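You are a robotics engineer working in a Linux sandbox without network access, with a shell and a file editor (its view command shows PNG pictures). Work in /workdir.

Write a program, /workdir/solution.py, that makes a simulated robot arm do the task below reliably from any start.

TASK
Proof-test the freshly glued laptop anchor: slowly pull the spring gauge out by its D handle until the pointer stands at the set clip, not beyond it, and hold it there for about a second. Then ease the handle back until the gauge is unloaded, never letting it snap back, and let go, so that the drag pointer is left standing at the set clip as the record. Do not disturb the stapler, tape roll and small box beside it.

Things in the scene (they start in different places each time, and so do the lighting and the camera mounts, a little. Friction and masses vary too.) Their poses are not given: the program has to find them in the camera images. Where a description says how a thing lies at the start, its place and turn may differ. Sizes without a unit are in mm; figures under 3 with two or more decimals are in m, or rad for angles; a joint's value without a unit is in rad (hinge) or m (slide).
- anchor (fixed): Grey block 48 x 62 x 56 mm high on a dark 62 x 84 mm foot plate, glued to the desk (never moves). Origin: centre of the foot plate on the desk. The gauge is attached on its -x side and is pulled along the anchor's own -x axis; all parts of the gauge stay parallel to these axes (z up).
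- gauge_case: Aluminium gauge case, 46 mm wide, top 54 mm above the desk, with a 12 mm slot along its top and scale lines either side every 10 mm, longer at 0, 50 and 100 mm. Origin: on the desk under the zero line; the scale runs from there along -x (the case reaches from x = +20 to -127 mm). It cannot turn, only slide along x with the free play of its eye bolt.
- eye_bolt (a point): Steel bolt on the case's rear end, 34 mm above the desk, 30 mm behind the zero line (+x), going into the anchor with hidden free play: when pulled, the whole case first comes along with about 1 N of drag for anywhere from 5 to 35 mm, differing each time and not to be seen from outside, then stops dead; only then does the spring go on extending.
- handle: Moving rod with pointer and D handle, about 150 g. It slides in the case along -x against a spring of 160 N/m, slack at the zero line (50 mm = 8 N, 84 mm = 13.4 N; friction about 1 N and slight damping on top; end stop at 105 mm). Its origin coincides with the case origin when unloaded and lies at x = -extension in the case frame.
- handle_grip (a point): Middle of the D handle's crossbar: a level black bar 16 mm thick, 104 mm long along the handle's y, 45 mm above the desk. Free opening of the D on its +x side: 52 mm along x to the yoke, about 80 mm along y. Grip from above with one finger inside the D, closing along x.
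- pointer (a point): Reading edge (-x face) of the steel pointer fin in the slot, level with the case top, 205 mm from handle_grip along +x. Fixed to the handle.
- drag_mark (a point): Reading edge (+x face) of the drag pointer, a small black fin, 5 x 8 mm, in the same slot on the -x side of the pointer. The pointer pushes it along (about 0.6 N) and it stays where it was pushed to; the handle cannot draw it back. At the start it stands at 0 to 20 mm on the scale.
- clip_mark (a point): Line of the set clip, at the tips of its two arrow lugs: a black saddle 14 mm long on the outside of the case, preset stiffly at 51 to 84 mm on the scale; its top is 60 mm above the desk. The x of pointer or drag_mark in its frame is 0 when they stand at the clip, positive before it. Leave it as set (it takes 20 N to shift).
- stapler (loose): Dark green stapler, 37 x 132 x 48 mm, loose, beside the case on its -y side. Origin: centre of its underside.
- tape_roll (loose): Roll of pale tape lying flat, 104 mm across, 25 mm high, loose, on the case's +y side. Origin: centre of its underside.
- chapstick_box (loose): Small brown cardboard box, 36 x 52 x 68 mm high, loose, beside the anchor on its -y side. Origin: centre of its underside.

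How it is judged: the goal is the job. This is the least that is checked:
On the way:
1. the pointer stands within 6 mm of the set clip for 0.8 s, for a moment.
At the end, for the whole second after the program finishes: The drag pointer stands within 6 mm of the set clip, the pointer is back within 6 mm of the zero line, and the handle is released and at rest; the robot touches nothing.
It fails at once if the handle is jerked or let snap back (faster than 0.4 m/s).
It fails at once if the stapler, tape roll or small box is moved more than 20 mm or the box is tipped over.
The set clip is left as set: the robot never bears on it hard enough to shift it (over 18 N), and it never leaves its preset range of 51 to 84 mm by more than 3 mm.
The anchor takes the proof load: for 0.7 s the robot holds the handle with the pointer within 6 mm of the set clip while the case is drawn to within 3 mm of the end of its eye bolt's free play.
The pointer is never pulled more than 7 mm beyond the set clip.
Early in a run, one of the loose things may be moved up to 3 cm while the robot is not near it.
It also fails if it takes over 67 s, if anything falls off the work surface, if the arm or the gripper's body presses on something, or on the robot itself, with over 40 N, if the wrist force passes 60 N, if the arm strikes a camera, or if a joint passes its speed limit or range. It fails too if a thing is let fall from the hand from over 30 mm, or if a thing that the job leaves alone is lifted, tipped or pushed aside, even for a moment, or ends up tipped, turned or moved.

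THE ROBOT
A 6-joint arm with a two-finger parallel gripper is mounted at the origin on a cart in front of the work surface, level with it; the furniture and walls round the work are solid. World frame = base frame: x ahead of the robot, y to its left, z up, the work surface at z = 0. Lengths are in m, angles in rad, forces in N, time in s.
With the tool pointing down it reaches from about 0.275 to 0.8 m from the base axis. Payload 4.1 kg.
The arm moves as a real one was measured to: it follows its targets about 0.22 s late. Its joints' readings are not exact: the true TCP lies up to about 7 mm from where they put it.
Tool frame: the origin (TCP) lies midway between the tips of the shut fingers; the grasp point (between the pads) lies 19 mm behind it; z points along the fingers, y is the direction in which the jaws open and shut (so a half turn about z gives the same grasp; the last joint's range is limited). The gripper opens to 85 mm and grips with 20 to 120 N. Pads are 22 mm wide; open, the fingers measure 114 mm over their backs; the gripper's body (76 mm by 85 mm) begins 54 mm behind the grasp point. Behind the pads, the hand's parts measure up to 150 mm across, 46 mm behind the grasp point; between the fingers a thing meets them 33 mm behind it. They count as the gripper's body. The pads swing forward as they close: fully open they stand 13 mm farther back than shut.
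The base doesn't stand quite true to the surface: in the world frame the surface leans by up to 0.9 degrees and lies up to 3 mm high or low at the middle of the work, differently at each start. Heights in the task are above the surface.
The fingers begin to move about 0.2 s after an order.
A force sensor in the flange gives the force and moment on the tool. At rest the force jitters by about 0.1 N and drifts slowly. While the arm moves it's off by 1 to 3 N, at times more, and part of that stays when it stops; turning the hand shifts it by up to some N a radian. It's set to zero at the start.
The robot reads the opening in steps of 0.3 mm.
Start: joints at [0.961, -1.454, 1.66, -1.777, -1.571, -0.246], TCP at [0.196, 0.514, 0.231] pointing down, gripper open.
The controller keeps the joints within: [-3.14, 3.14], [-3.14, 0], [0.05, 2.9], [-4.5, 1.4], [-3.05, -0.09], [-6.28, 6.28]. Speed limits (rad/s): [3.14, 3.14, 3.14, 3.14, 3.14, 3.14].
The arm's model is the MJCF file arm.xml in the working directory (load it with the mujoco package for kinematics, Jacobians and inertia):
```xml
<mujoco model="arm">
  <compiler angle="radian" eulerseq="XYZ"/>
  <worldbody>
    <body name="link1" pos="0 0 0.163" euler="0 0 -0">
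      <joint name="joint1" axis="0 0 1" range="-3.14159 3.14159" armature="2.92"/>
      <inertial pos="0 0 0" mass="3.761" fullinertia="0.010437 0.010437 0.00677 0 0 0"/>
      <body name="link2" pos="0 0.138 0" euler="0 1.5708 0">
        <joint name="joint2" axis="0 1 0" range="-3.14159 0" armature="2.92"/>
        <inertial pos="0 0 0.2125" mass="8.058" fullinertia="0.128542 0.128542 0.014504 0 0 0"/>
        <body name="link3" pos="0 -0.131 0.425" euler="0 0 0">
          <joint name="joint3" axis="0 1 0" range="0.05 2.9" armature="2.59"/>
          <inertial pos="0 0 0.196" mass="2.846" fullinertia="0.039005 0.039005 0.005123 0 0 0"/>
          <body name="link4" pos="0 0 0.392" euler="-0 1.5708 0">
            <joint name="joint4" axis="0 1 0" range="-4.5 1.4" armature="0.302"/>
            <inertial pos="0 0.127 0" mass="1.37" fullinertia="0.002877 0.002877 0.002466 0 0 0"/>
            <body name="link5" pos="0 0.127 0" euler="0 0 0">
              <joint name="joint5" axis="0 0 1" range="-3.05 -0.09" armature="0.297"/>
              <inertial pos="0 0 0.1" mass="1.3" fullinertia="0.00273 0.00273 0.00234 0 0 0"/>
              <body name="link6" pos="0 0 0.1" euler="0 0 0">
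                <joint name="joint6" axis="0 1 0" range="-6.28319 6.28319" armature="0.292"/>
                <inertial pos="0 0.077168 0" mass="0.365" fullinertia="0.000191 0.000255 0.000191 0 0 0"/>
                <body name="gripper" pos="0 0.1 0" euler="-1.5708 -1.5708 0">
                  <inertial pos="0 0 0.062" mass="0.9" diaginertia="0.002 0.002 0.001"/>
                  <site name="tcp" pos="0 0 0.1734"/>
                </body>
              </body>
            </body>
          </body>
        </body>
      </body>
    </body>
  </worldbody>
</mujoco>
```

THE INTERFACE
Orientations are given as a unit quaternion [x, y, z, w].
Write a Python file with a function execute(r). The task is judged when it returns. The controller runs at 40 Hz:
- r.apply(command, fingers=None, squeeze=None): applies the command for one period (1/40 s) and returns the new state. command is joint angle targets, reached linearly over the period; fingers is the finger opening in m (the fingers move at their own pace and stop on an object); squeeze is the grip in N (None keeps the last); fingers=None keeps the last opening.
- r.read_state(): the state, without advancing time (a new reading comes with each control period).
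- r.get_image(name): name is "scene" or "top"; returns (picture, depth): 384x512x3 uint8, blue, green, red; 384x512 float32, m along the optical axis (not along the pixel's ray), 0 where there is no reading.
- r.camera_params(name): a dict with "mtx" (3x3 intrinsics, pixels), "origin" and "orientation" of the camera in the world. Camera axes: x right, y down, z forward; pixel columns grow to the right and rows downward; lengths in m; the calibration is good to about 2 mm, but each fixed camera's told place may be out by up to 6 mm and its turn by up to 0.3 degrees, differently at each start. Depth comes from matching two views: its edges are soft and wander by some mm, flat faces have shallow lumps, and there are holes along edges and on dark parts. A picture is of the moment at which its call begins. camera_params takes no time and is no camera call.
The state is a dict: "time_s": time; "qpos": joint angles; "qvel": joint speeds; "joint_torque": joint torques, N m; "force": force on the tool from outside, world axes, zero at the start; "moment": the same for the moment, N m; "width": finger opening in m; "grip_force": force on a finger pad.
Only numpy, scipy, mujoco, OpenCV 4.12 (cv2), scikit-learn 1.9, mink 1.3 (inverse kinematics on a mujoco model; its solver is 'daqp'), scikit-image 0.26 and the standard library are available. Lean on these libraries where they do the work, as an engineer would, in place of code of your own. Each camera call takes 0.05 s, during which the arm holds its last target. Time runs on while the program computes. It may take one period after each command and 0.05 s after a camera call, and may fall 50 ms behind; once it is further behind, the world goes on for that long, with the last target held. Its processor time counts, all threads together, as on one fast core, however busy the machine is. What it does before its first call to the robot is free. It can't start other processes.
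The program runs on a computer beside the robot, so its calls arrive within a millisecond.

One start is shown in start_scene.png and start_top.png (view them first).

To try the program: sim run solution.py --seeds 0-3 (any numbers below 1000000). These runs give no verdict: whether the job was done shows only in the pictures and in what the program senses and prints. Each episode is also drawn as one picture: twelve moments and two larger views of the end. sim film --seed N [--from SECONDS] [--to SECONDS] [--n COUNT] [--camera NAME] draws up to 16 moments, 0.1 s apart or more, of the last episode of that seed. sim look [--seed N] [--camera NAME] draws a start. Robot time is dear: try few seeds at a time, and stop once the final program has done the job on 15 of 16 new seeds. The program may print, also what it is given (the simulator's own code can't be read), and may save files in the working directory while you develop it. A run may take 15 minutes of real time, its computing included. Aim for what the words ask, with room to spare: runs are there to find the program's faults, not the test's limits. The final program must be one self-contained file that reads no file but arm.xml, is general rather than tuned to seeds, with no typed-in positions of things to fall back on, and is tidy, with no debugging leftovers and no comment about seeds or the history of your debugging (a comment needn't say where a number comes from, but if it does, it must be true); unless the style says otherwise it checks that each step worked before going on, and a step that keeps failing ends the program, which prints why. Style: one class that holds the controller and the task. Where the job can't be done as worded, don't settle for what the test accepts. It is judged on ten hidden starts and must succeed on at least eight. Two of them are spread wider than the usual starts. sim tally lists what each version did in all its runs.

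View /workdir/start_scene.png

View /workdir/start_top.png

```bash
cd /workdir; ls -la; cat arm.xml | head -5; sim --help; nproc
```

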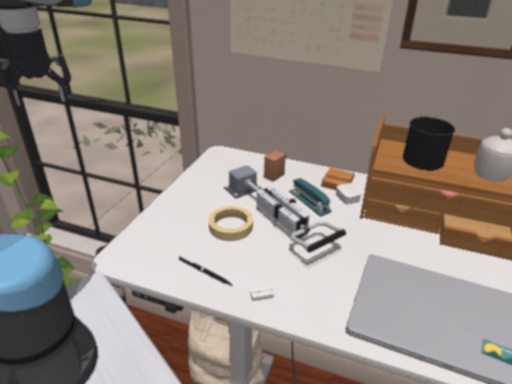

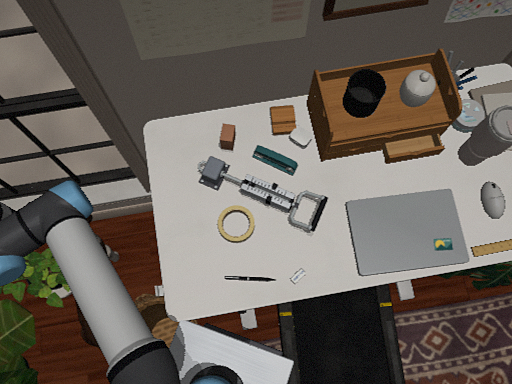

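```text
total 576
drwxr-xr-x  3 agent agent   4096 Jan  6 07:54 .
drwxr-xr-x 23 root  root    4096 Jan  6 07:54 ..
-rw-r--r--  1 agent agent   1908 Jan  1  1970 arm.xml
drwxr-xr-x  2 agent agent   4096 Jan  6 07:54 pics
-rw-r--r--  1 agent agent 224455 Jan  1  1970 start_scene.png
-rw-r--r--  1 agent agent 344865 Jan  1  1970 start_top.png
<mujoco model="arm">
  <compiler angle="radian" eulerseq="XYZ"/>
  <worldbody>
    <body name="link1" pos="0 0 0.163" euler="0 0 -0">
      <joint name="joint1" axis="0 0 1" range="-3.14159 3.14159" armature="2.92"/>
usage: sim [-h] {run,look,film,tally} ...

positional arguments:
  {run,look,film,tally}

options:
  -h, --help            show this help message and exit
4
```

```bash
cd /workdir; mkdir -p d; cat > cap.py <<'E'
import numpy as np, pickle, os, time
def execute(r):
    out={}
    for n in ("top","scene"):
        out[n]=[r.get_image(n) for _ in range(4)]
        out[n+"_p"]=r.camera_params(n)
        print(out[n+"_p"])
    print(r.read_state())
    pickle.dump(out,open("d/cap_%d.pkl"%(time.time()*1000),"wb"))
E
sim run --help; sim look --help; sim run cap.py --seeds 0-3; ls d pics
```

```text
usage: sim run [-h] [--seeds SEEDS] [--film] program

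positional arguments:
  program

options:
  -h, --help     show this help message and exit
  --seeds SEEDS
  --film
usage: sim look [-h] [--seed SEED] [--camera CAMERA]

options:
  -h, --help       show this help message and exit
  --seed SEED
  --camera CAMERA
seed 0: ran (1.7 s)
  peaks (forces smoothed over 0.04 s; joint_speed as a share of its limit): {'wrist_N': 0.03, 'joint_speed': 0.0}
  printed:
    {'mtx': array([[489.70000873,   0.        , 249.97787667],
           [  0.        , 489.70000873, 195.36489703],
           [  0.        ,   0.        ,   1.        ]]), 'origin': array([ 0.15795072, -0.05074825,  1.31676608]), 'orientation': array([ 0.81383348, -0.55942849,  0.0862912 , -0.13141024])}
    {'mtx': array([[418.2420789 ,   0.        , 261.85843063],
           [  0.        , 418.2420789 , 185.81707419],
           [  0.        ,   0.        ,   1.        ]]), 'origin': array([ 0.01111003, -0.52657408,  0.58696705]), 'orientation': array([ 0.82335701, -0.31572245,  0.15096094, -0.4467811 ])}
    {'time_s': 0.4, 'qpos': array([ 0.9609  , -1.4535  ,  1.659996, -1.777296, -1.5708  , -0.246108]), 'qvel': array([-0.00095737,  0.00119235,  0.00040611, -0.00027235, -0.00183475,
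            0.00356068]), 'joint_torque': array([-2.67408029e-02, -2.83453356e+01, -2.25807496e+01, -2.48914227e+00,
           -2.53507434e-02, -1.06775379e-02]), 'force': array([0.05999297, 0.11612299, 0.03285976]), 'moment': array([-0.00294313,  0.00370713, -0.00141316]), 'grip_force': 0.0, 'width': 0.08552599999999999}
seed 1: ran (1.7 s)
  peaks (forces smoothed over 0.04 s; joint_speed as a share of its limit): {'wrist_N': 0.02, 'joint_speed': 0.0}
  printed:
    {'mtx': array([[489.70000873,   0.        , 249.97787667],
           [  0.        , 489.70000873, 195.36489703],
           [  0.        ,   0.        ,   1.        ]]), 'origin': array([ 0.17369071, -0.04936275,  1.31507262]), 'orientation': array([ 0.81054738, -0.56919376,  0.07390429, -0.11648848])}
    {'mtx': array([[418.2420789 ,   0.        , 261.85843063],
           [  0.        , 418.2420789 , 185.81707419],
           [  0.        ,   0.        ,   1.        ]]), 'origin': array([ 0.03452147, -0.50277937,  0.59842582]), 'orientation': array([ 0.82794701, -0.31074888,  0.15765325, -0.43941362])}
    {'time_s': 0.4, 'qpos': array([ 0.9609  , -1.4535  ,  1.659996, -1.777296, -1.5708  , -0.246096]), 'qvel': array([ 0.00196833,  0.00271758,  0.00139771, -0.00115577,  0.00166328,
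            0.00048283]), 'joint_torque': array([-4.06963595e-01, -2.77795435e+01, -2.26613597e+01, -2.52116498e+00,
           -2.11536191e-02, -2.05656801e-03]), 'force': array([ 0.19288692,  0.02293776, -0.04590487]), 'moment': array([ 0.00082897, -0.00065326,  0.00093912]), 'grip_force': 0.0, 'width': 0.08552599999999999}
seed 2: ran (1.7 s)
  peaks (forces smoothed over 0.04 s; joint_speed as a share of its limit): {'wrist_N': 0.03, 'joint_speed': 0.0}
  printed:
    {'mtx': array([[489.70000873,   0.        , 249.97787667],
           [  0.        , 489.70000873, 195.36489703],
           [  0.        ,   0.        ,   1.        ]]), 'origin': array([ 0.14012596, -0.07188924,  1.33629535]), 'orientation': array([ 0.80814002, -0.56786775,  0.08189211, -0.13315259])}
    {'mtx': array([[418.2420789 ,   0.        , 261.85843063],
           [  0.        , 418.2420789 , 185.81707419],
           [  0.        ,   0.        ,   1.        ]]), 'origin': array([ 0.00472426, -0.52812965,  0.58950886]), 'orientation': array([ 0.82822627, -0.30512077,  0.16151628, -0.44142389])}
    {'time_s': 0.4, 'qpos': array([ 0.9609  , -1.4535  ,  1.659996, -1.777296, -1.5708  , -0.246108]), 'qvel': array([ 5.30542161e-04, -6.09545321e-04,  2.52393875e-03, -9.73143787e-05,
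            2.79174714e-03,  9.71624513e-05]), 'joint_torque': array([ 4.77121024e-02, -2.84692461e+01, -2.25568419e+01, -2.48707773e+00,
           -1.25331131e-02, -2.33841252e-03]), 'force': array([ 0.16602842, -0.09990515,  0.09471002]), 'moment': array([-0.00069935,  0.00106116, -0.00431004]), 'grip_force': 0.0, 'width': 0.08552599999999999}
seed 3: ran (1.7 s)
  peaks (forces smoothed over 0.04 s; joint_speed as a share of its limit): {'wrist_N': 0.02, 'joint_speed': 0.0}
  printed:
    {'mtx': array([[489.70000873,   0.        , 249.97787667],
           [  0.        , 489.70000873, 195.36489703],
           [  0.        ,   0.        ,   1.        ]]), 'origin': array([ 0.13910172, -0.06413579,  1.32581006]), 'orientation': array([ 0.82226632, -0.54736513,  0.08649335, -0.12957009])}
    {'mtx': array([[418.2420789 ,   0.        , 261.85843063],
           [  0.        , 418.2420789 , 185.81707419],
           [  0.        ,   0.        ,   1.        ]]), 'origin': array([ 0.00698381, -0.51284713,  0.58952501]), 'orientation': array([ 0.83279578, -0.28259658,  0.16986451, -0.44467563])}
    {'time_s': 0.4, 'qpos': array([ 0.9609  , -1.4535  ,  1.659996, -1.777296, -1.570812, -0.246096]), 'qvel': array([-9.60348128e-04,  1.90661410e-03,  2.53323011e-04, -4.58647405e-05,
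           -2.58258875e-03,  3.44567647e-03]), 'joint_torque': array([ 4.48633503e-01, -2.85565167e+01, -2.25456200e+01, -2.47971387e+00,
            1.33216967e-02,  1.62328915e-02]), 'force': array([-0.03469448, -0.13445227,  0.0237691 ]), 'moment': array([-0.00319397,  0.0050553 ,  0.00394967]), 'grip_force': 0.0, 'width': 0.08552599999999999}
4 run
d:
cap_1799222109747.pkl
cap_1799222109855.pkl
cap_1799222109893.pkl
cap_1799222110153.pkl

pics:
```

```bash
cd /workdir; cat > v.py <<'E'
import pickle,glob,cv2,numpy as np
from scipy.spatial.transform import Rotation as R
fs=sorted(glob.glob('d/cap_*'))
rows=[]
for f in fs:
    o=pickle.load(open(f,'rb'))
    print(o['top_p']['origin'])
    row=[]
    for n,(x,y) in (('top',(260,190)),('scene',(285,210))):
        im,d=o[n][0]
        c=im[y-70:y+70,x-95:x+95]
        row.append(cv2.resize(c,None,fx=4,fy=4,interpolation=cv2.INTER_CUBIC))
        print(np.std(im.astype(float)-o[n][1][0]), np.median(np.abs(d-o[n][1][1])))
    rows.append(np.hstack(row))
cv2.imwrite('d/a.png',np.vstack(rows[:2]));cv2.imwrite('d/b.png',np.vstack(rows[2:]))
E
python v.py
```

View /workdir/d/a.png

View /workdir/d/b.png

```text
[ 0.17369071 -0.04936275  1.31507262]
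3.528576571966756 0.003751725
0.7556224079541354 0.0019785166
[ 0.13910172 -0.06413579  1.32581006]
3.498752183119616 0.0037989616
0.7506338001066879 0.0020096302
[ 0.14012596 -0.07188924  1.33629535]
3.481984474668395 0.0038793385
0.7551857546345737 0.0020397902
[ 0.15795072 -0.05074825  1.31676608]
3.407749973672401 0.003668785
0.7243879121073226 0.0020145774
```

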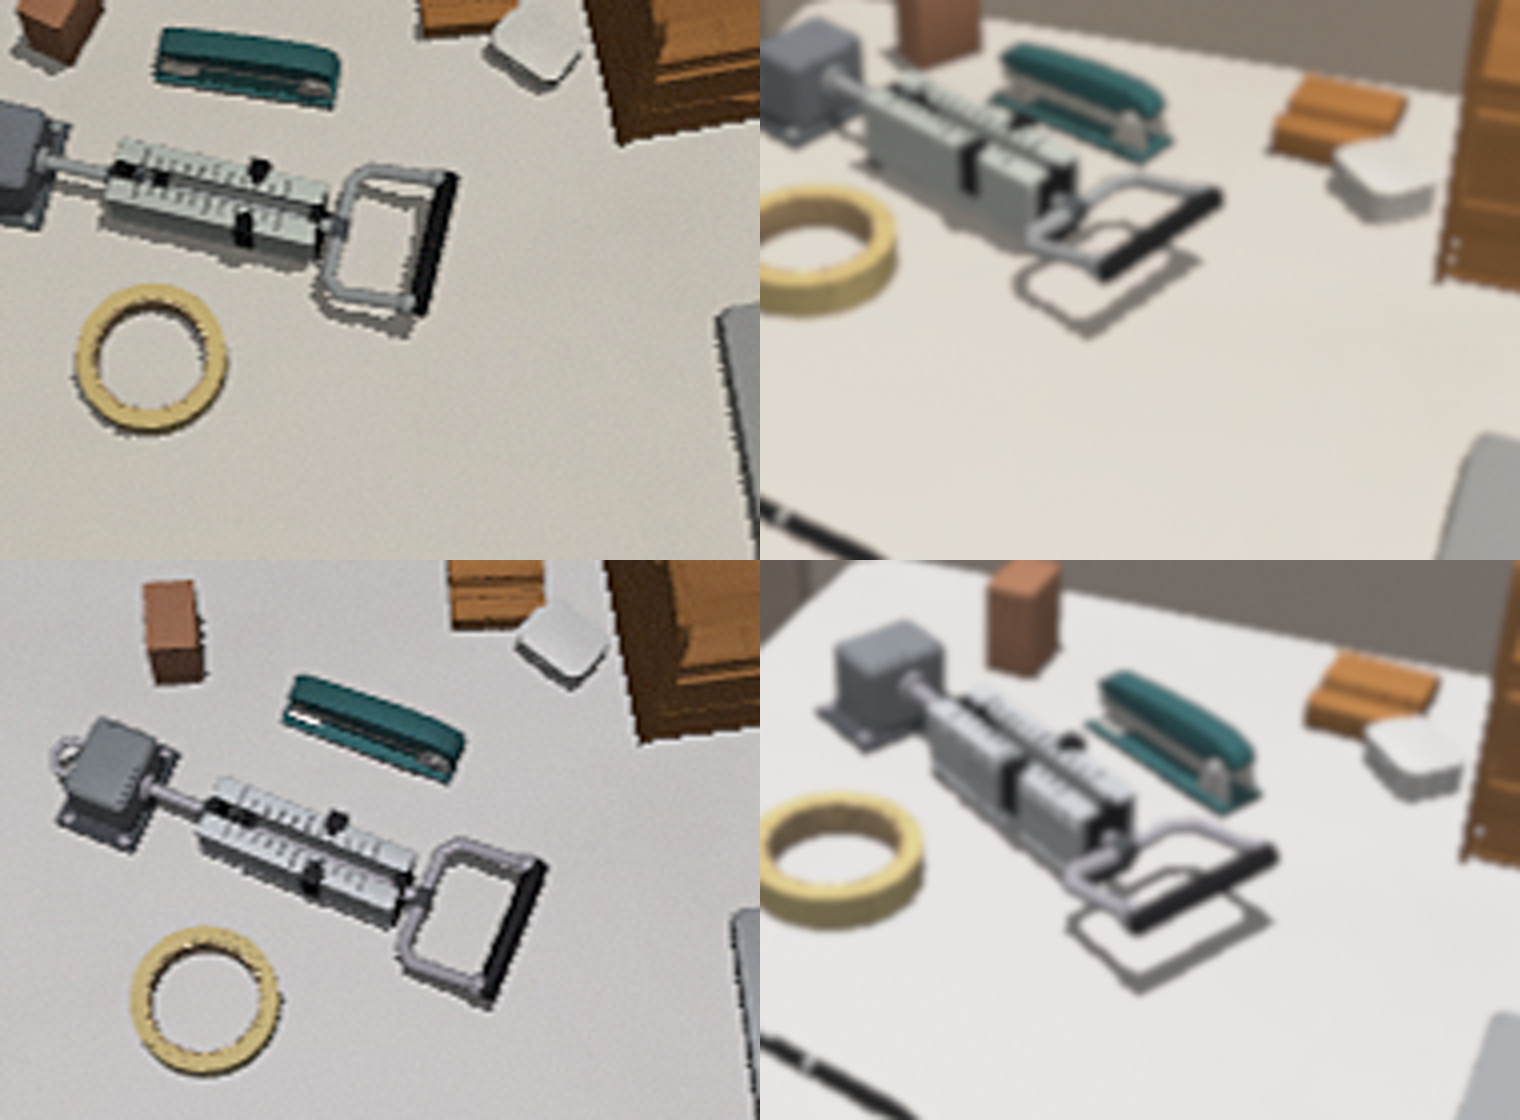

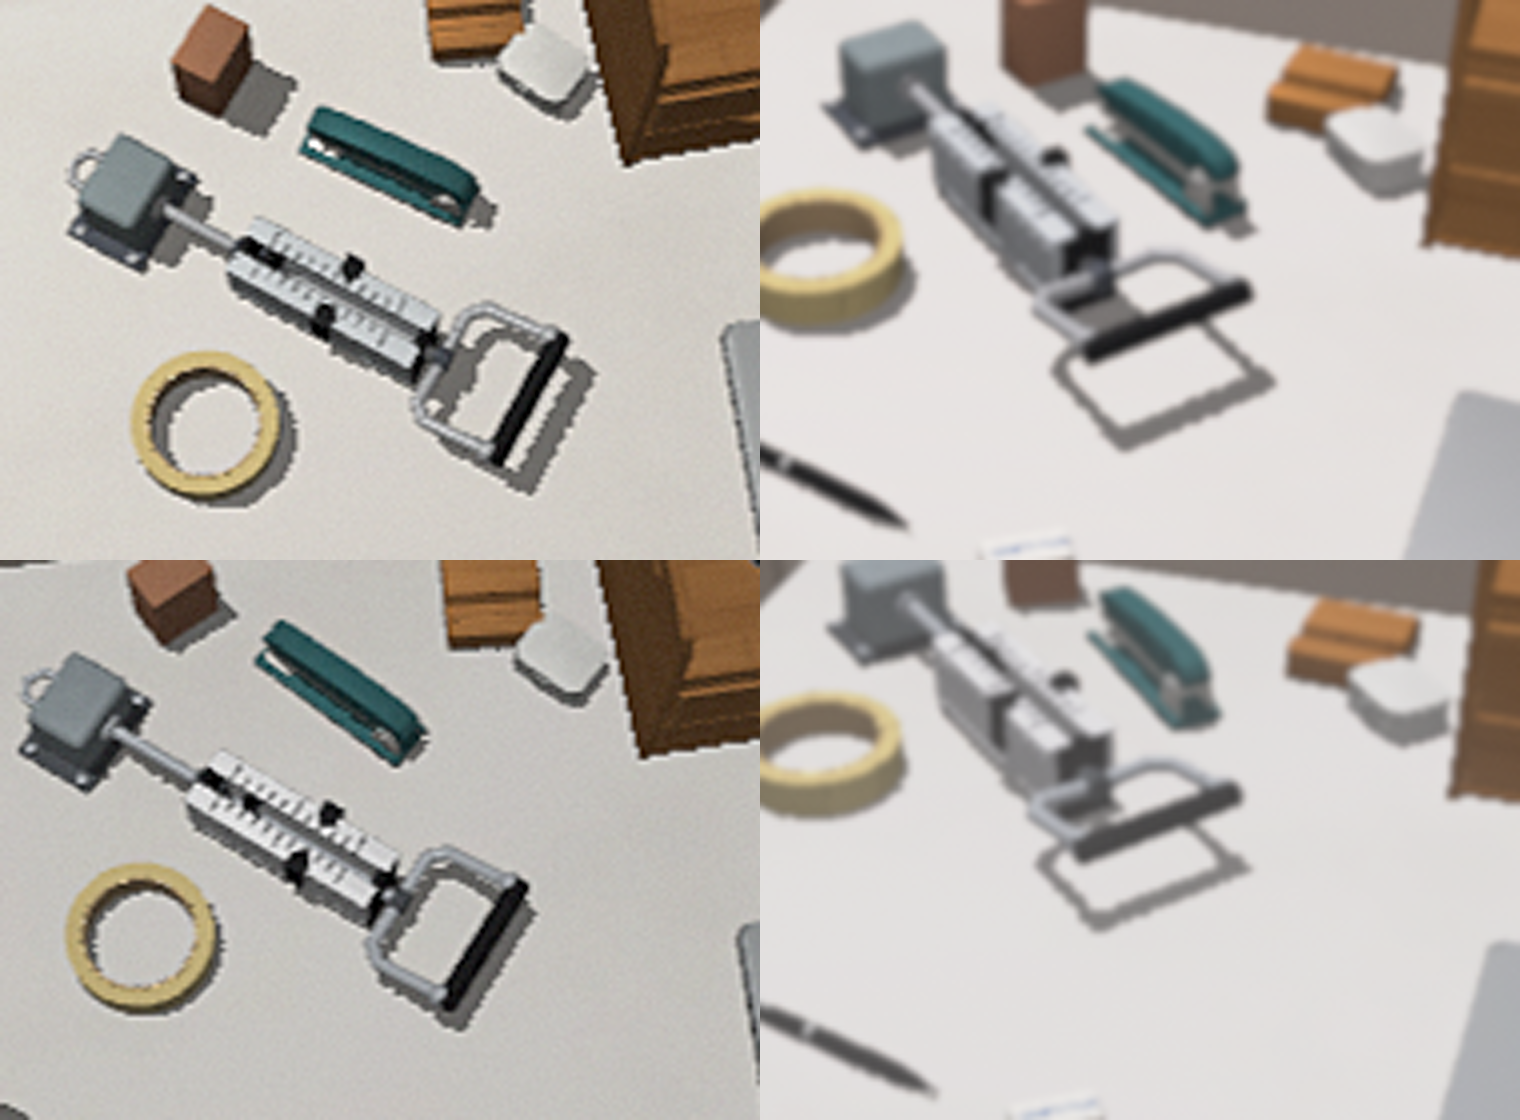

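```bash
cd /workdir; cat > v2.py <<'E'
import pickle,glob,cv2,numpy as np
from scipy.spatial.transform import Rotation as R
fs=sorted(glob.glob('d/cap_*'))
def proj(p,P):
    c=(P-p['origin'])@R.from_quat(p['orientation']).as_matrix()
    K=p['mtx'];return (c[...,0]/c[...,2]*K[0,0]+K[0,2]).astype('f4'),(c[...,1]/c[...,2]*K[1,1]+K[1,2]).astype('f4')
def cloud(p,d):
    K=p['mtx'];v,u=np.mgrid[:384,:512]
    c=np.dstack([(u-K[0,2])/K[0,0]*d,(v-K[1,2])/K[1,1]*d,d])
    return c@R.from_quat(p['orientation']).as_matrix().T+p['origin']
rows=[]
for f in fs[:2]:
    o=pickle.load(open(f,'rb'))
    X,Y=np.meshgrid(np.arange(.85,.3,-.00125),np.arange(.35,-.3,-.00125),indexing='ij')
    P=np.dstack([X,Y,X*0+.05])
    for n in ('top','scene'):
        p=o[n+'_p'];u,v=proj(p,P)
        im=np.mean([a for a,b in o[n]],0).astype('u1')
        ds=np.array([b for a,b in o[n]]);d=ds.sum(0)/np.maximum((ds>0).sum(0),1)
        z=cloud(p,d)[...,2];zc=cv2.applyColorMap(np.clip((z+.02)/.1*255,0,255).astype('u1'),cv2.COLORMAP_TURBO);zc[d==0]=0
        rows.append(np.vstack([cv2.remap(im,u,v,cv2.INTER_CUBIC),cv2.remap(zc,u,v,cv2.INTER_NEAREST)]))
cv2.imwrite('d/a.png',np.hstack(rows))
E
python v2.py
```

View /workdir/d/a.png

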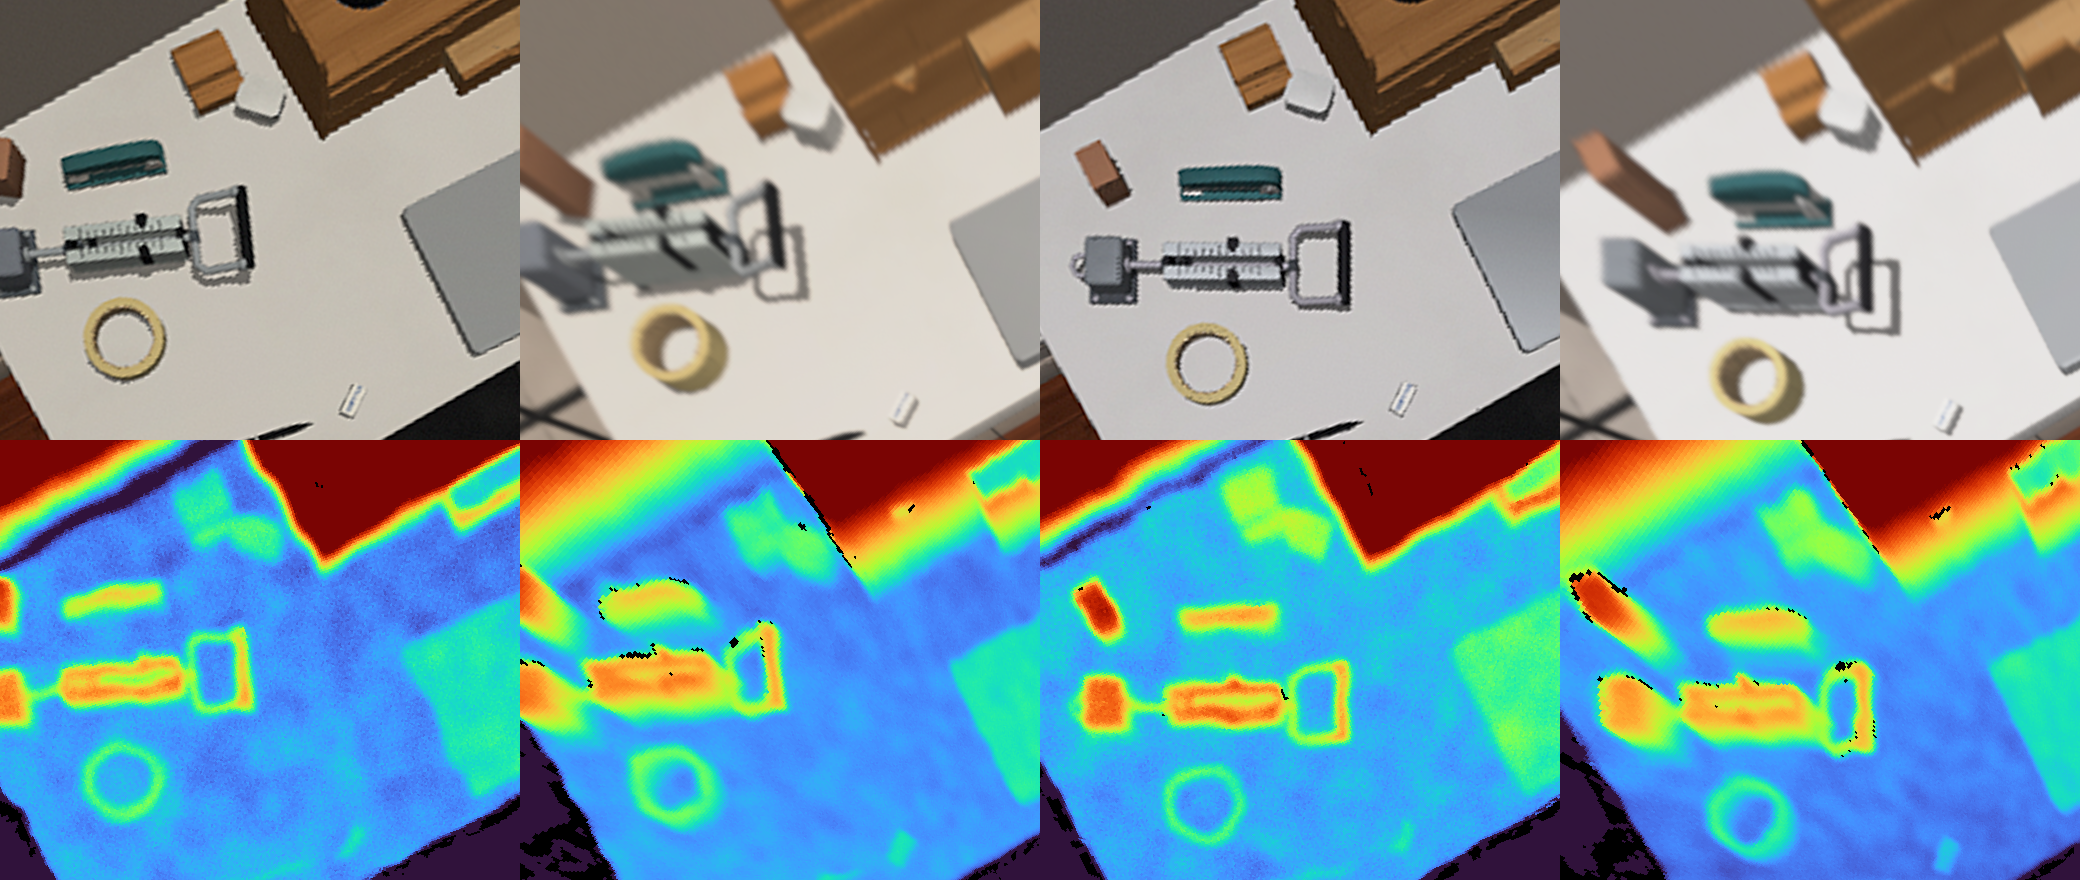

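```bash
cd /workdir; cat > per.py <<'E'
import pickle,glob,cv2,numpy as np,time
from scipy.spatial.transform import Rotation as R
def proj(p,P):
    c=(P-p['origin'])@R.from_quat(p['orientation']).as_matrix()
    K=p['mtx'];return (c[...,0]/c[...,2]*K[0,0]+K[0,2]).astype('f4'),(c[...,1]/c[...,2]*K[1,1]+K[1,2]).astype('f4')
def cloud(p,d):
    K=p['mtx'];v,u=np.mgrid[:384,:512]
    c=np.dstack([(u-K[0,2])/K[0,0]*d,(v-K[1,2])/K[1,1]*d,d])
    return c@R.from_quat(p['orientation']).as_matrix().T+p['origin']
def avg(fr):
    im=np.mean([a for a,b in fr],0).astype('f4')
    ds=np.array([b for a,b in fr]);return im,ds.sum(0)/np.maximum((ds>0).sum(0),1)
def plane(P):
    P=P.reshape(-1,3);r=np.hypot(P[:,0],P[:,1]);P=P[(r>.3)&(r<.85)&(P[:,0]>.2)&(abs(P[:,2])<.03)]
    h,e=np.histogram(P[:,2],30,(-.03,.03));c=np.array([0,0,e[h.argmax()]+.001]);A=np.c_[P[:,:2],np.ones(len(P))]
    for t in (.008,.006,.005,.004,.004):
        k=abs(A@c-P[:,2])<t;c=np.linalg.lstsq(A[k],P[k,2],rcond=None)[0]
    return c
def model(x,y):
    h=np.zeros_like(x);y=abs(y)
    h[(x>0)&(x<.068)&(y>.04)&(y<.05)]=.03
    h[(x>.06)&(x<.07)&(y<.05)]=.03
    h[(abs(x)<.008)&(y<.052)]=.048
    h[(x>.078)&(x<.225)&(y<.023)]=.052
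    return h
def coarse(p,d,pl):
    P=cloud(p,d);H=(P[...,2]-P[...,:2]@pl[:2]-pl[2]).astype('f4');H[d==0]=0
    s=.004;xs=np.arange(.1,1.0,s);ys=np.arange(-.6,.7,s);X,Y=np.meshgrid(xs,ys,indexing='ij')
    u,v=proj(p,np.dstack([X,Y,X*pl[0]+Y*pl[1]+pl[2]+.05]));M=np.clip(cv2.remap(H,u,v,cv2.INTER_LINEAR),-.02,.09)
    g=np.arange(-38,39)*s;GX,GY=np.meshgrid(g,g,indexing='ij');res=[]
    for a in np.radians(np.arange(0,360,4)):
        x=GX*np.cos(a)+GY*np.sin(a)+.105;y=-GX*np.sin(a)+GY*np.cos(a)
        T=cv2.GaussianBlur(model(x,y).astype('f4'),(0,0),1);m=((x>-.03)&(x<.235)&(abs(y)<np.where(x<.08,.068,.04))).astype('f4')
        E=cv2.matchTemplate(M,T,cv2.TM_SQDIFF,mask=m)/m.sum();i,j=np.unravel_index(E.argmin(),E.shape)
        res.append((np.sqrt(E[i,j]),a,xs[i+38]-.105*np.cos(a),ys[j+38]-.105*np.sin(a)))
    res.sort();b=res[0];print(b,[r[0] for r in res if np.cos(r[1]-b[1])<.9][0])
    return b[1:]
def rect(p,im,pl,pose,h,xr=(-.03,.36),yr=.07,s=.0004,interp=cv2.INTER_CUBIC):
    a,x0,y0=pose;x,y=np.meshgrid(np.arange(*xr,s),np.arange(yr,-yr,-s))
    X=x0+x*np.cos(a)-y*np.sin(a);Y=y0+x*np.sin(a)+y*np.cos(a)
    return cv2.remap(im,*proj(p,np.dstack([X,Y,X*pl[0]+Y*pl[1]+pl[2]+h])),interp)
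if __name__=="__main__":
  rows=[]
  for f in sorted(glob.glob('d/cap_*')):
    o=pickle.load(open(f,'rb'));row=[]
    for n in ('top','scene'):
        p=o[n+'_p'];im,d=avg(o[n]);pl=plane(cloud(p,d));print(n,pl,pl@[.55,.1,1])
        t=time.process_time()
        if n=='top':pose=coarse(p,d,pl);print(time.process_time()-t)
        row.append(rect(p,im,pl,pose,.054))
    rows.append(np.hstack(row))
  cv2.imwrite('d/a.png',np.vstack(rows))
E
python per.py
```

View /workdir/d/a.png

```text
top [-0.01324206  0.00355381  0.00598631] -0.0009414439985127492
(np.float32(0.008483759), np.float64(1.6755160819145565), np.float64(0.562975488643104), np.float64(0.047575200986332)) 0.01739798
0.37365899299999994
scene [-0.01187394  0.00298564  0.00546681] -0.0007652973444615928
top [ 0.01030925 -0.00044413 -0.00186411] 0.003761560081793
(np.float32(0.009518699), np.float64(1.6057029118347832), np.float64(0.5236644471537629), np.float64(-0.028936036837004422)) 0.017555056
0.32696218600000004
scene [ 0.01842557  0.00229715 -0.01242195] -0.002058172673585802
top [0.00389679 0.01097072 0.00295113] 0.006191437556972872
(np.float32(0.010033182), np.float64(1.3962634015954636), np.float64(0.4977669413449727), np.float64(-0.047404814066281234)) 0.016601257
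0.3362778799999999
scene [ 0.00823875 -0.00846723 -0.00309117] 0.000593420910908801
top [-0.00017892  0.00749735  0.00229969] 0.0029510180828457013
(np.float32(0.009745013), np.float64(1.3962634015954636), np.float64(0.5217669413449727), np.float64(-0.003404814066281195)) 0.017308556
0.32457876500000005
scene [-0.00332468  0.01509342  0.00891017] 0.008590940558374935
[ WARN:0@1.749] global loadsave.cpp:1063 imwrite_ Unsupported depth image for selected encoder is fallbacked to CV_8U.
```

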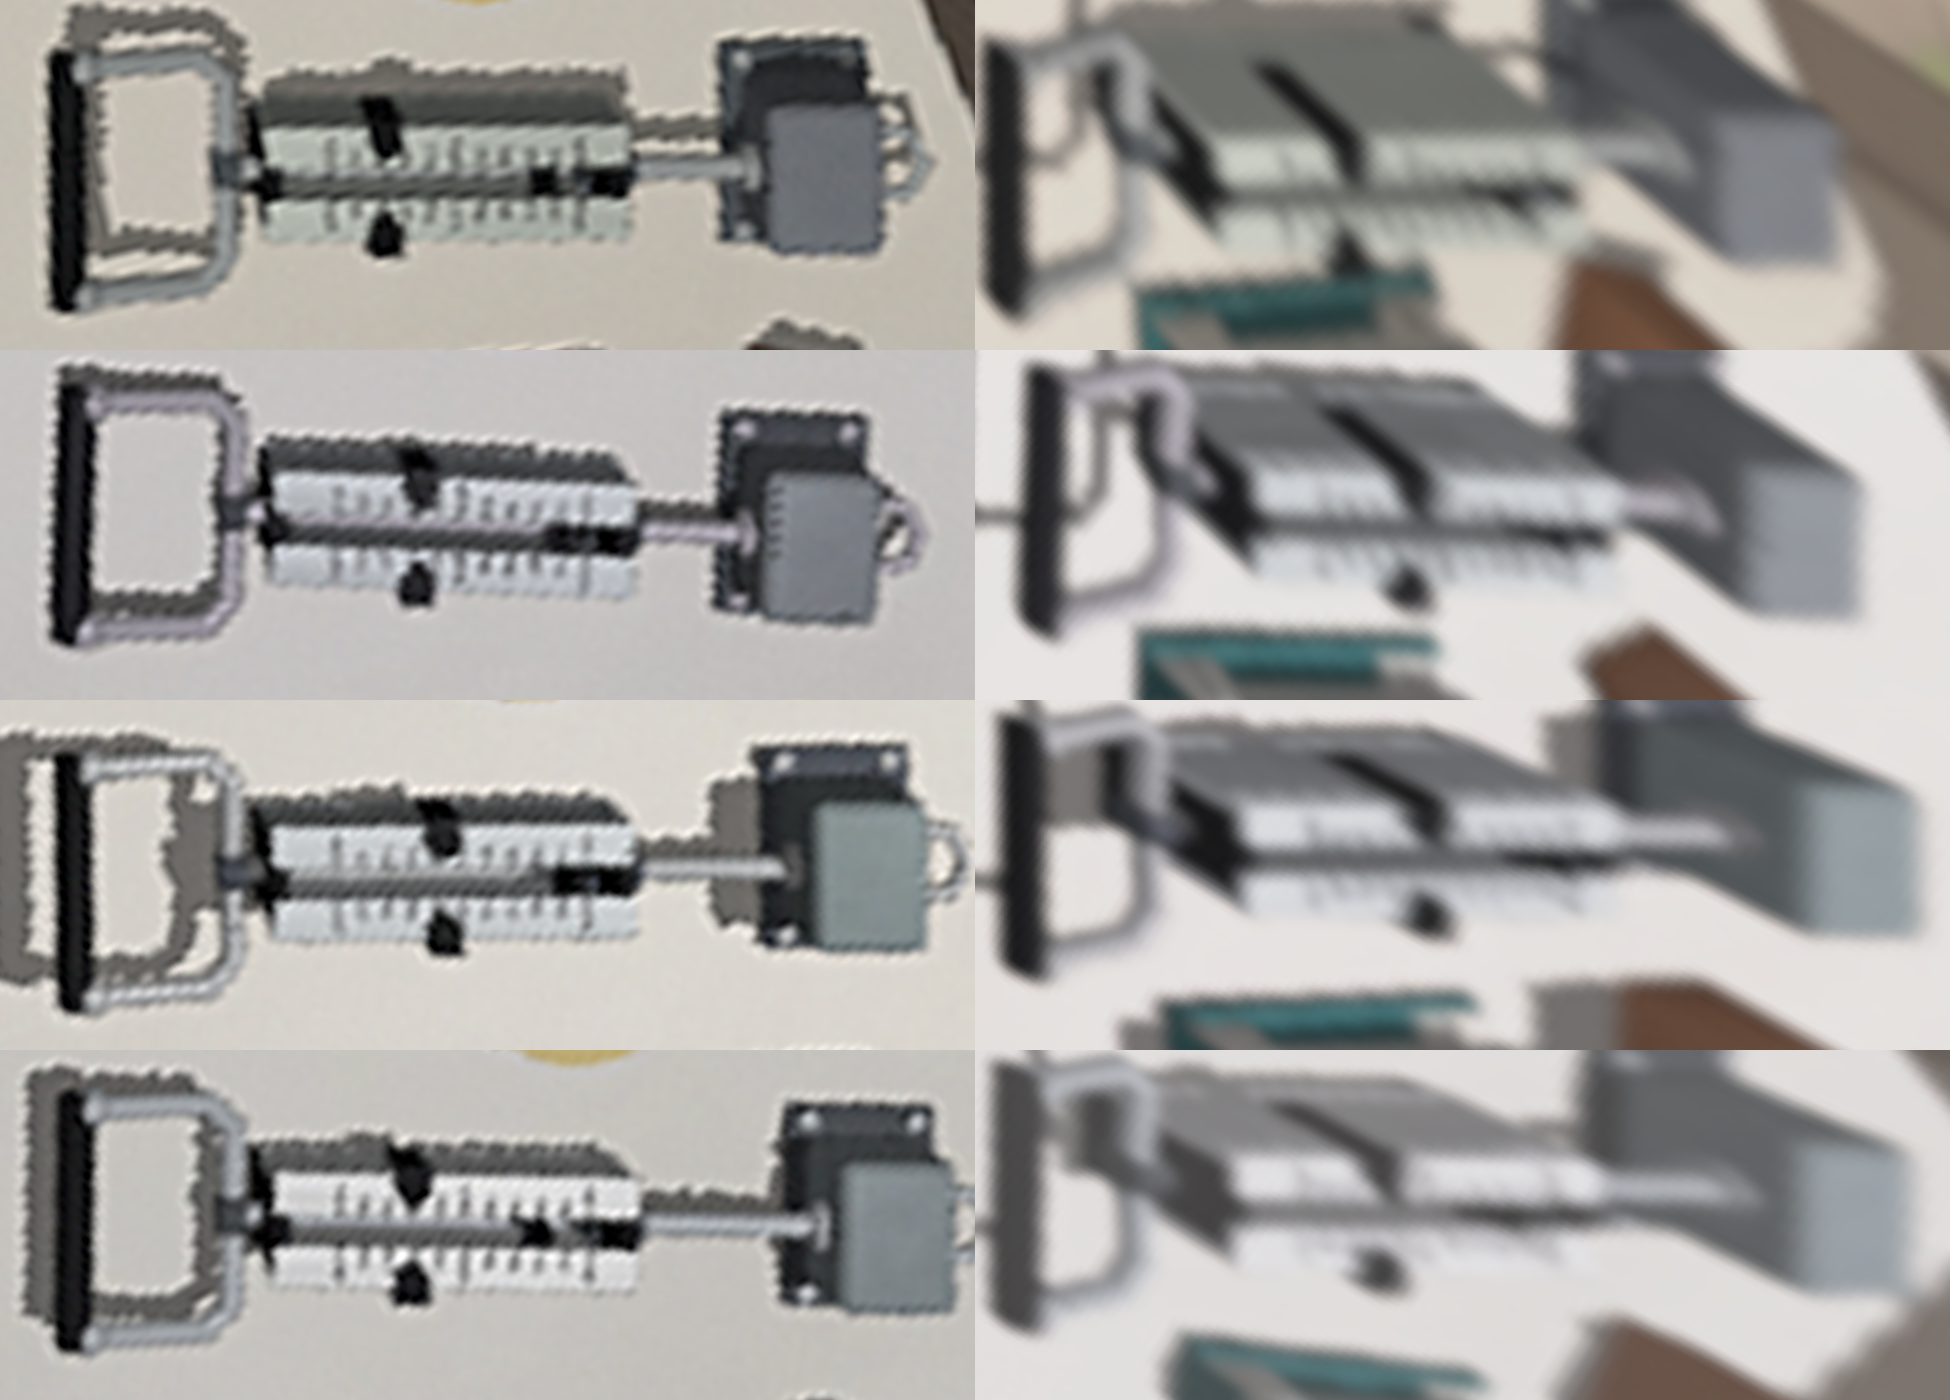

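```bash
cd /workdir; cat >> per.py <<'E'
E
cat > t1.py <<'E'
import numpy as np,pickle,cv2,mujoco,mink,time
from scipy.spatial.transform import Rotation as R, Slerp
E
sed -n '3,/^if __name__/p' per.py | sed '$d' >> t1.py
cat >> t1.py <<'E'
def fine(p,im,pl,pose):
    g=im.mean(2);a,x0,y0=pose;s=.0005
    def sharp(da):
        cx,cy=x0+.15*np.cos(a),y0+.15*np.sin(a)
        pr=rect(p,g,pl,(a+da,cx,cy),.054,(-.06,.068),.035,s).mean(1);return (np.diff(pr)**2).sum()
    das=np.radians(np.arange(-5,5,.1));da=das[np.argmax([sharp(d) for d in das])];a+=da
    I=rect(p,g,pl,(a,x0,y0),.045,(-.025,.025),.075,s);lo,hi=np.percentile(I,[3,90])
    n,lab,st,c=cv2.connectedComponentsWithStats((I<lo+.2*(hi-lo)).astype('u1'));k=1+st[1:,4].argmax()
    dx=c[k,0]*s-.025;dy=.075-(st[k,1]+st[k,3]/2)*s;print('bar',np.degrees(da),dx,dy,st[k,2:4]*s)
    x0,y0=x0+dx*np.cos(a)-dy*np.sin(a),y0+dx*np.sin(a)+dy*np.cos(a)
    I=rect(p,g,pl,(a,x0,y0),.058,(.1,.18),.03,s);o=[]
    for rows in (slice(12,30),slice(90,108)):
        pr=cv2.blur(I[rows].mean(0)[None],(24,1))[0];o.append(.1+pr.argmin()*s)
    print('clip',205-1000*np.array(o))
    return (a,x0,y0),.205-np.mean(o)
def execute(r):
    m=mujoco.MjModel.from_xml_path('arm.xml');cfg=mink.Configuration(m)
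    task=mink.FrameTask('tcp','site',1.,1.)
    log=dict(st=[],im=[]);S=dict(s=r.read_state());cfg.update(S['s']['qpos'])
    def snap(tag):
        log['im'].append((tag,S['s']['time_s'],{n:[r.get_image(n) for _ in range(2)] for n in ('top','scene')}))
    T=cfg.get_transform_frame_to_world('tcp','site');S['p']=T.translation();S['R']=R.from_matrix(T.rotation().as_matrix());print(S['R'].as_matrix())
    def step(p,Ro,**k):
        task.set_target(mink.SE3.from_rotation_and_translation(mink.SO3.from_matrix(Ro.as_matrix()),p))
        for _ in range(2):cfg.integrate_inplace(mink.solve_ik(cfg,[task],1.,'daqp',damping=1e-6),1.)
        S['s']=r.apply(cfg.q.copy(),**k);S['p'],S['R']=p,Ro;log['st'].append((p,S['s']))
    def move(p,T,Ro=None,**k):
        p0=S['p'];sl=Slerp([0,1],R.concatenate([S['R'],S['R'] if Ro is None else Ro]));n=int(T*40)
        for i in range(1,n+1):
            u=i/n;u=u*u*(3-2*u);step(p0+(p-p0)*u,sl(u),**k)
    log['p']={n:r.camera_params(n) for n in ('top','scene')};snap('start')
    p=log['p']['top'];im,d=avg(log['im'][0][2]['top']);pl=plane(cloud(p,d));pose,clip=fine(p,im,pl,coarse(p,d,pl));log['pose']=pose;log['pl']=pl
    a,x0,y0=pose;ax=np.array([np.cos(a),np.sin(a),0]);y=ax*np.sign(ax@S['R'].as_matrix()[:,1]);z=np.array([0,0,-1.])
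    G=R.from_matrix(np.c_[np.cross(y,z),y,z]);g=np.array([x0,y0,.029])
    move(g+[0,0,.2],3,G,fingers=.056);move(g+[0,0,.06],1.2);move(g+[0,0,.06],.4);snap('above');move(g,1.5);move(g,.4);snap('down')
    move(g-.006*ax,1.2,fingers=0.,squeeze=30);move(S['p'],.6);snap('grip')
    for e in (.045,clip+.005):
        move(g-e*ax,2.5);move(S['p'],.6);snap('pull')
    move(g-.02*ax,3);move(S['p'],.6);snap('back');move(S['p'],1,fingers=.05);move(S['p']+[0,0,.1],1.5);snap('end')
    pickle.dump(log,open('d/t1_%d.pkl'%(p['origin'][0]*1e4),'wb'))
E
sim run t1.py --seeds 1-2; ls pics d
```

```text
seed 1: ran (23.99 s, 0.49 s of it while the program computed)
  peaks (forces smoothed over 0.04 s; joint_speed as a share of its limit): {'wrist_N': 9.17, 'joint_speed': 0.2}
  printed:
    [[ 3.55824962e-01  9.34552618e-01  1.12131991e-05]
     [ 9.34552618e-01 -3.55824962e-01  3.41456983e-06]
     [ 7.18103132e-06  9.26433541e-06 -1.00000000e+00]]
    (np.float32(0.008430351), np.float64(1.6755160819145565), np.float64(0.562975488643104), np.float64(0.047575200986332)) 0.017101709
    bar 0.5999999999999801 -0.0029327885597548523 -0.005500000000000005 [0.0145 0.104 ]
    clip [78.  78.5]
seed 2: ran (24.0 s, 0.5 s of it while the program computed)
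  peaks (forces smoothed over 0.04 s; joint_speed as a share of its limit): {'wrist_N': 8.55, 'joint_speed': 0.25}
  printed:
    [[ 3.55813747e-01  9.34556888e-01 -2.53338534e-06]
     [ 9.34556888e-01 -3.55813747e-01 -1.62584383e-05]
     [-1.60958488e-05  3.41738312e-06 -1.00000000e+00]]
    (np.float32(0.009954143), np.float64(1.3962634015954636), np.float64(0.4977669413449727), np.float64(-0.05140481406628124)) 0.016401596
    bar 0.5999999999999801 0.0035373379962970568 -0.004750000000000004 [0.015  0.1045]
    clip [58. 58.]
seed 1 drawn, picture: /workdir/pics/film_6_1.png
seed 2 drawn, picture: /workdir/pics/film_6_2.png
2 run
d:
a.png
b.png
cap_1799222109747.pkl
cap_1799222109855.pkl
cap_1799222109893.pkl
cap_1799222110153.pkl
t1_1401.pkl
t1_1736.pkl

pics:
film_6_1.png
film_6_2.png
```

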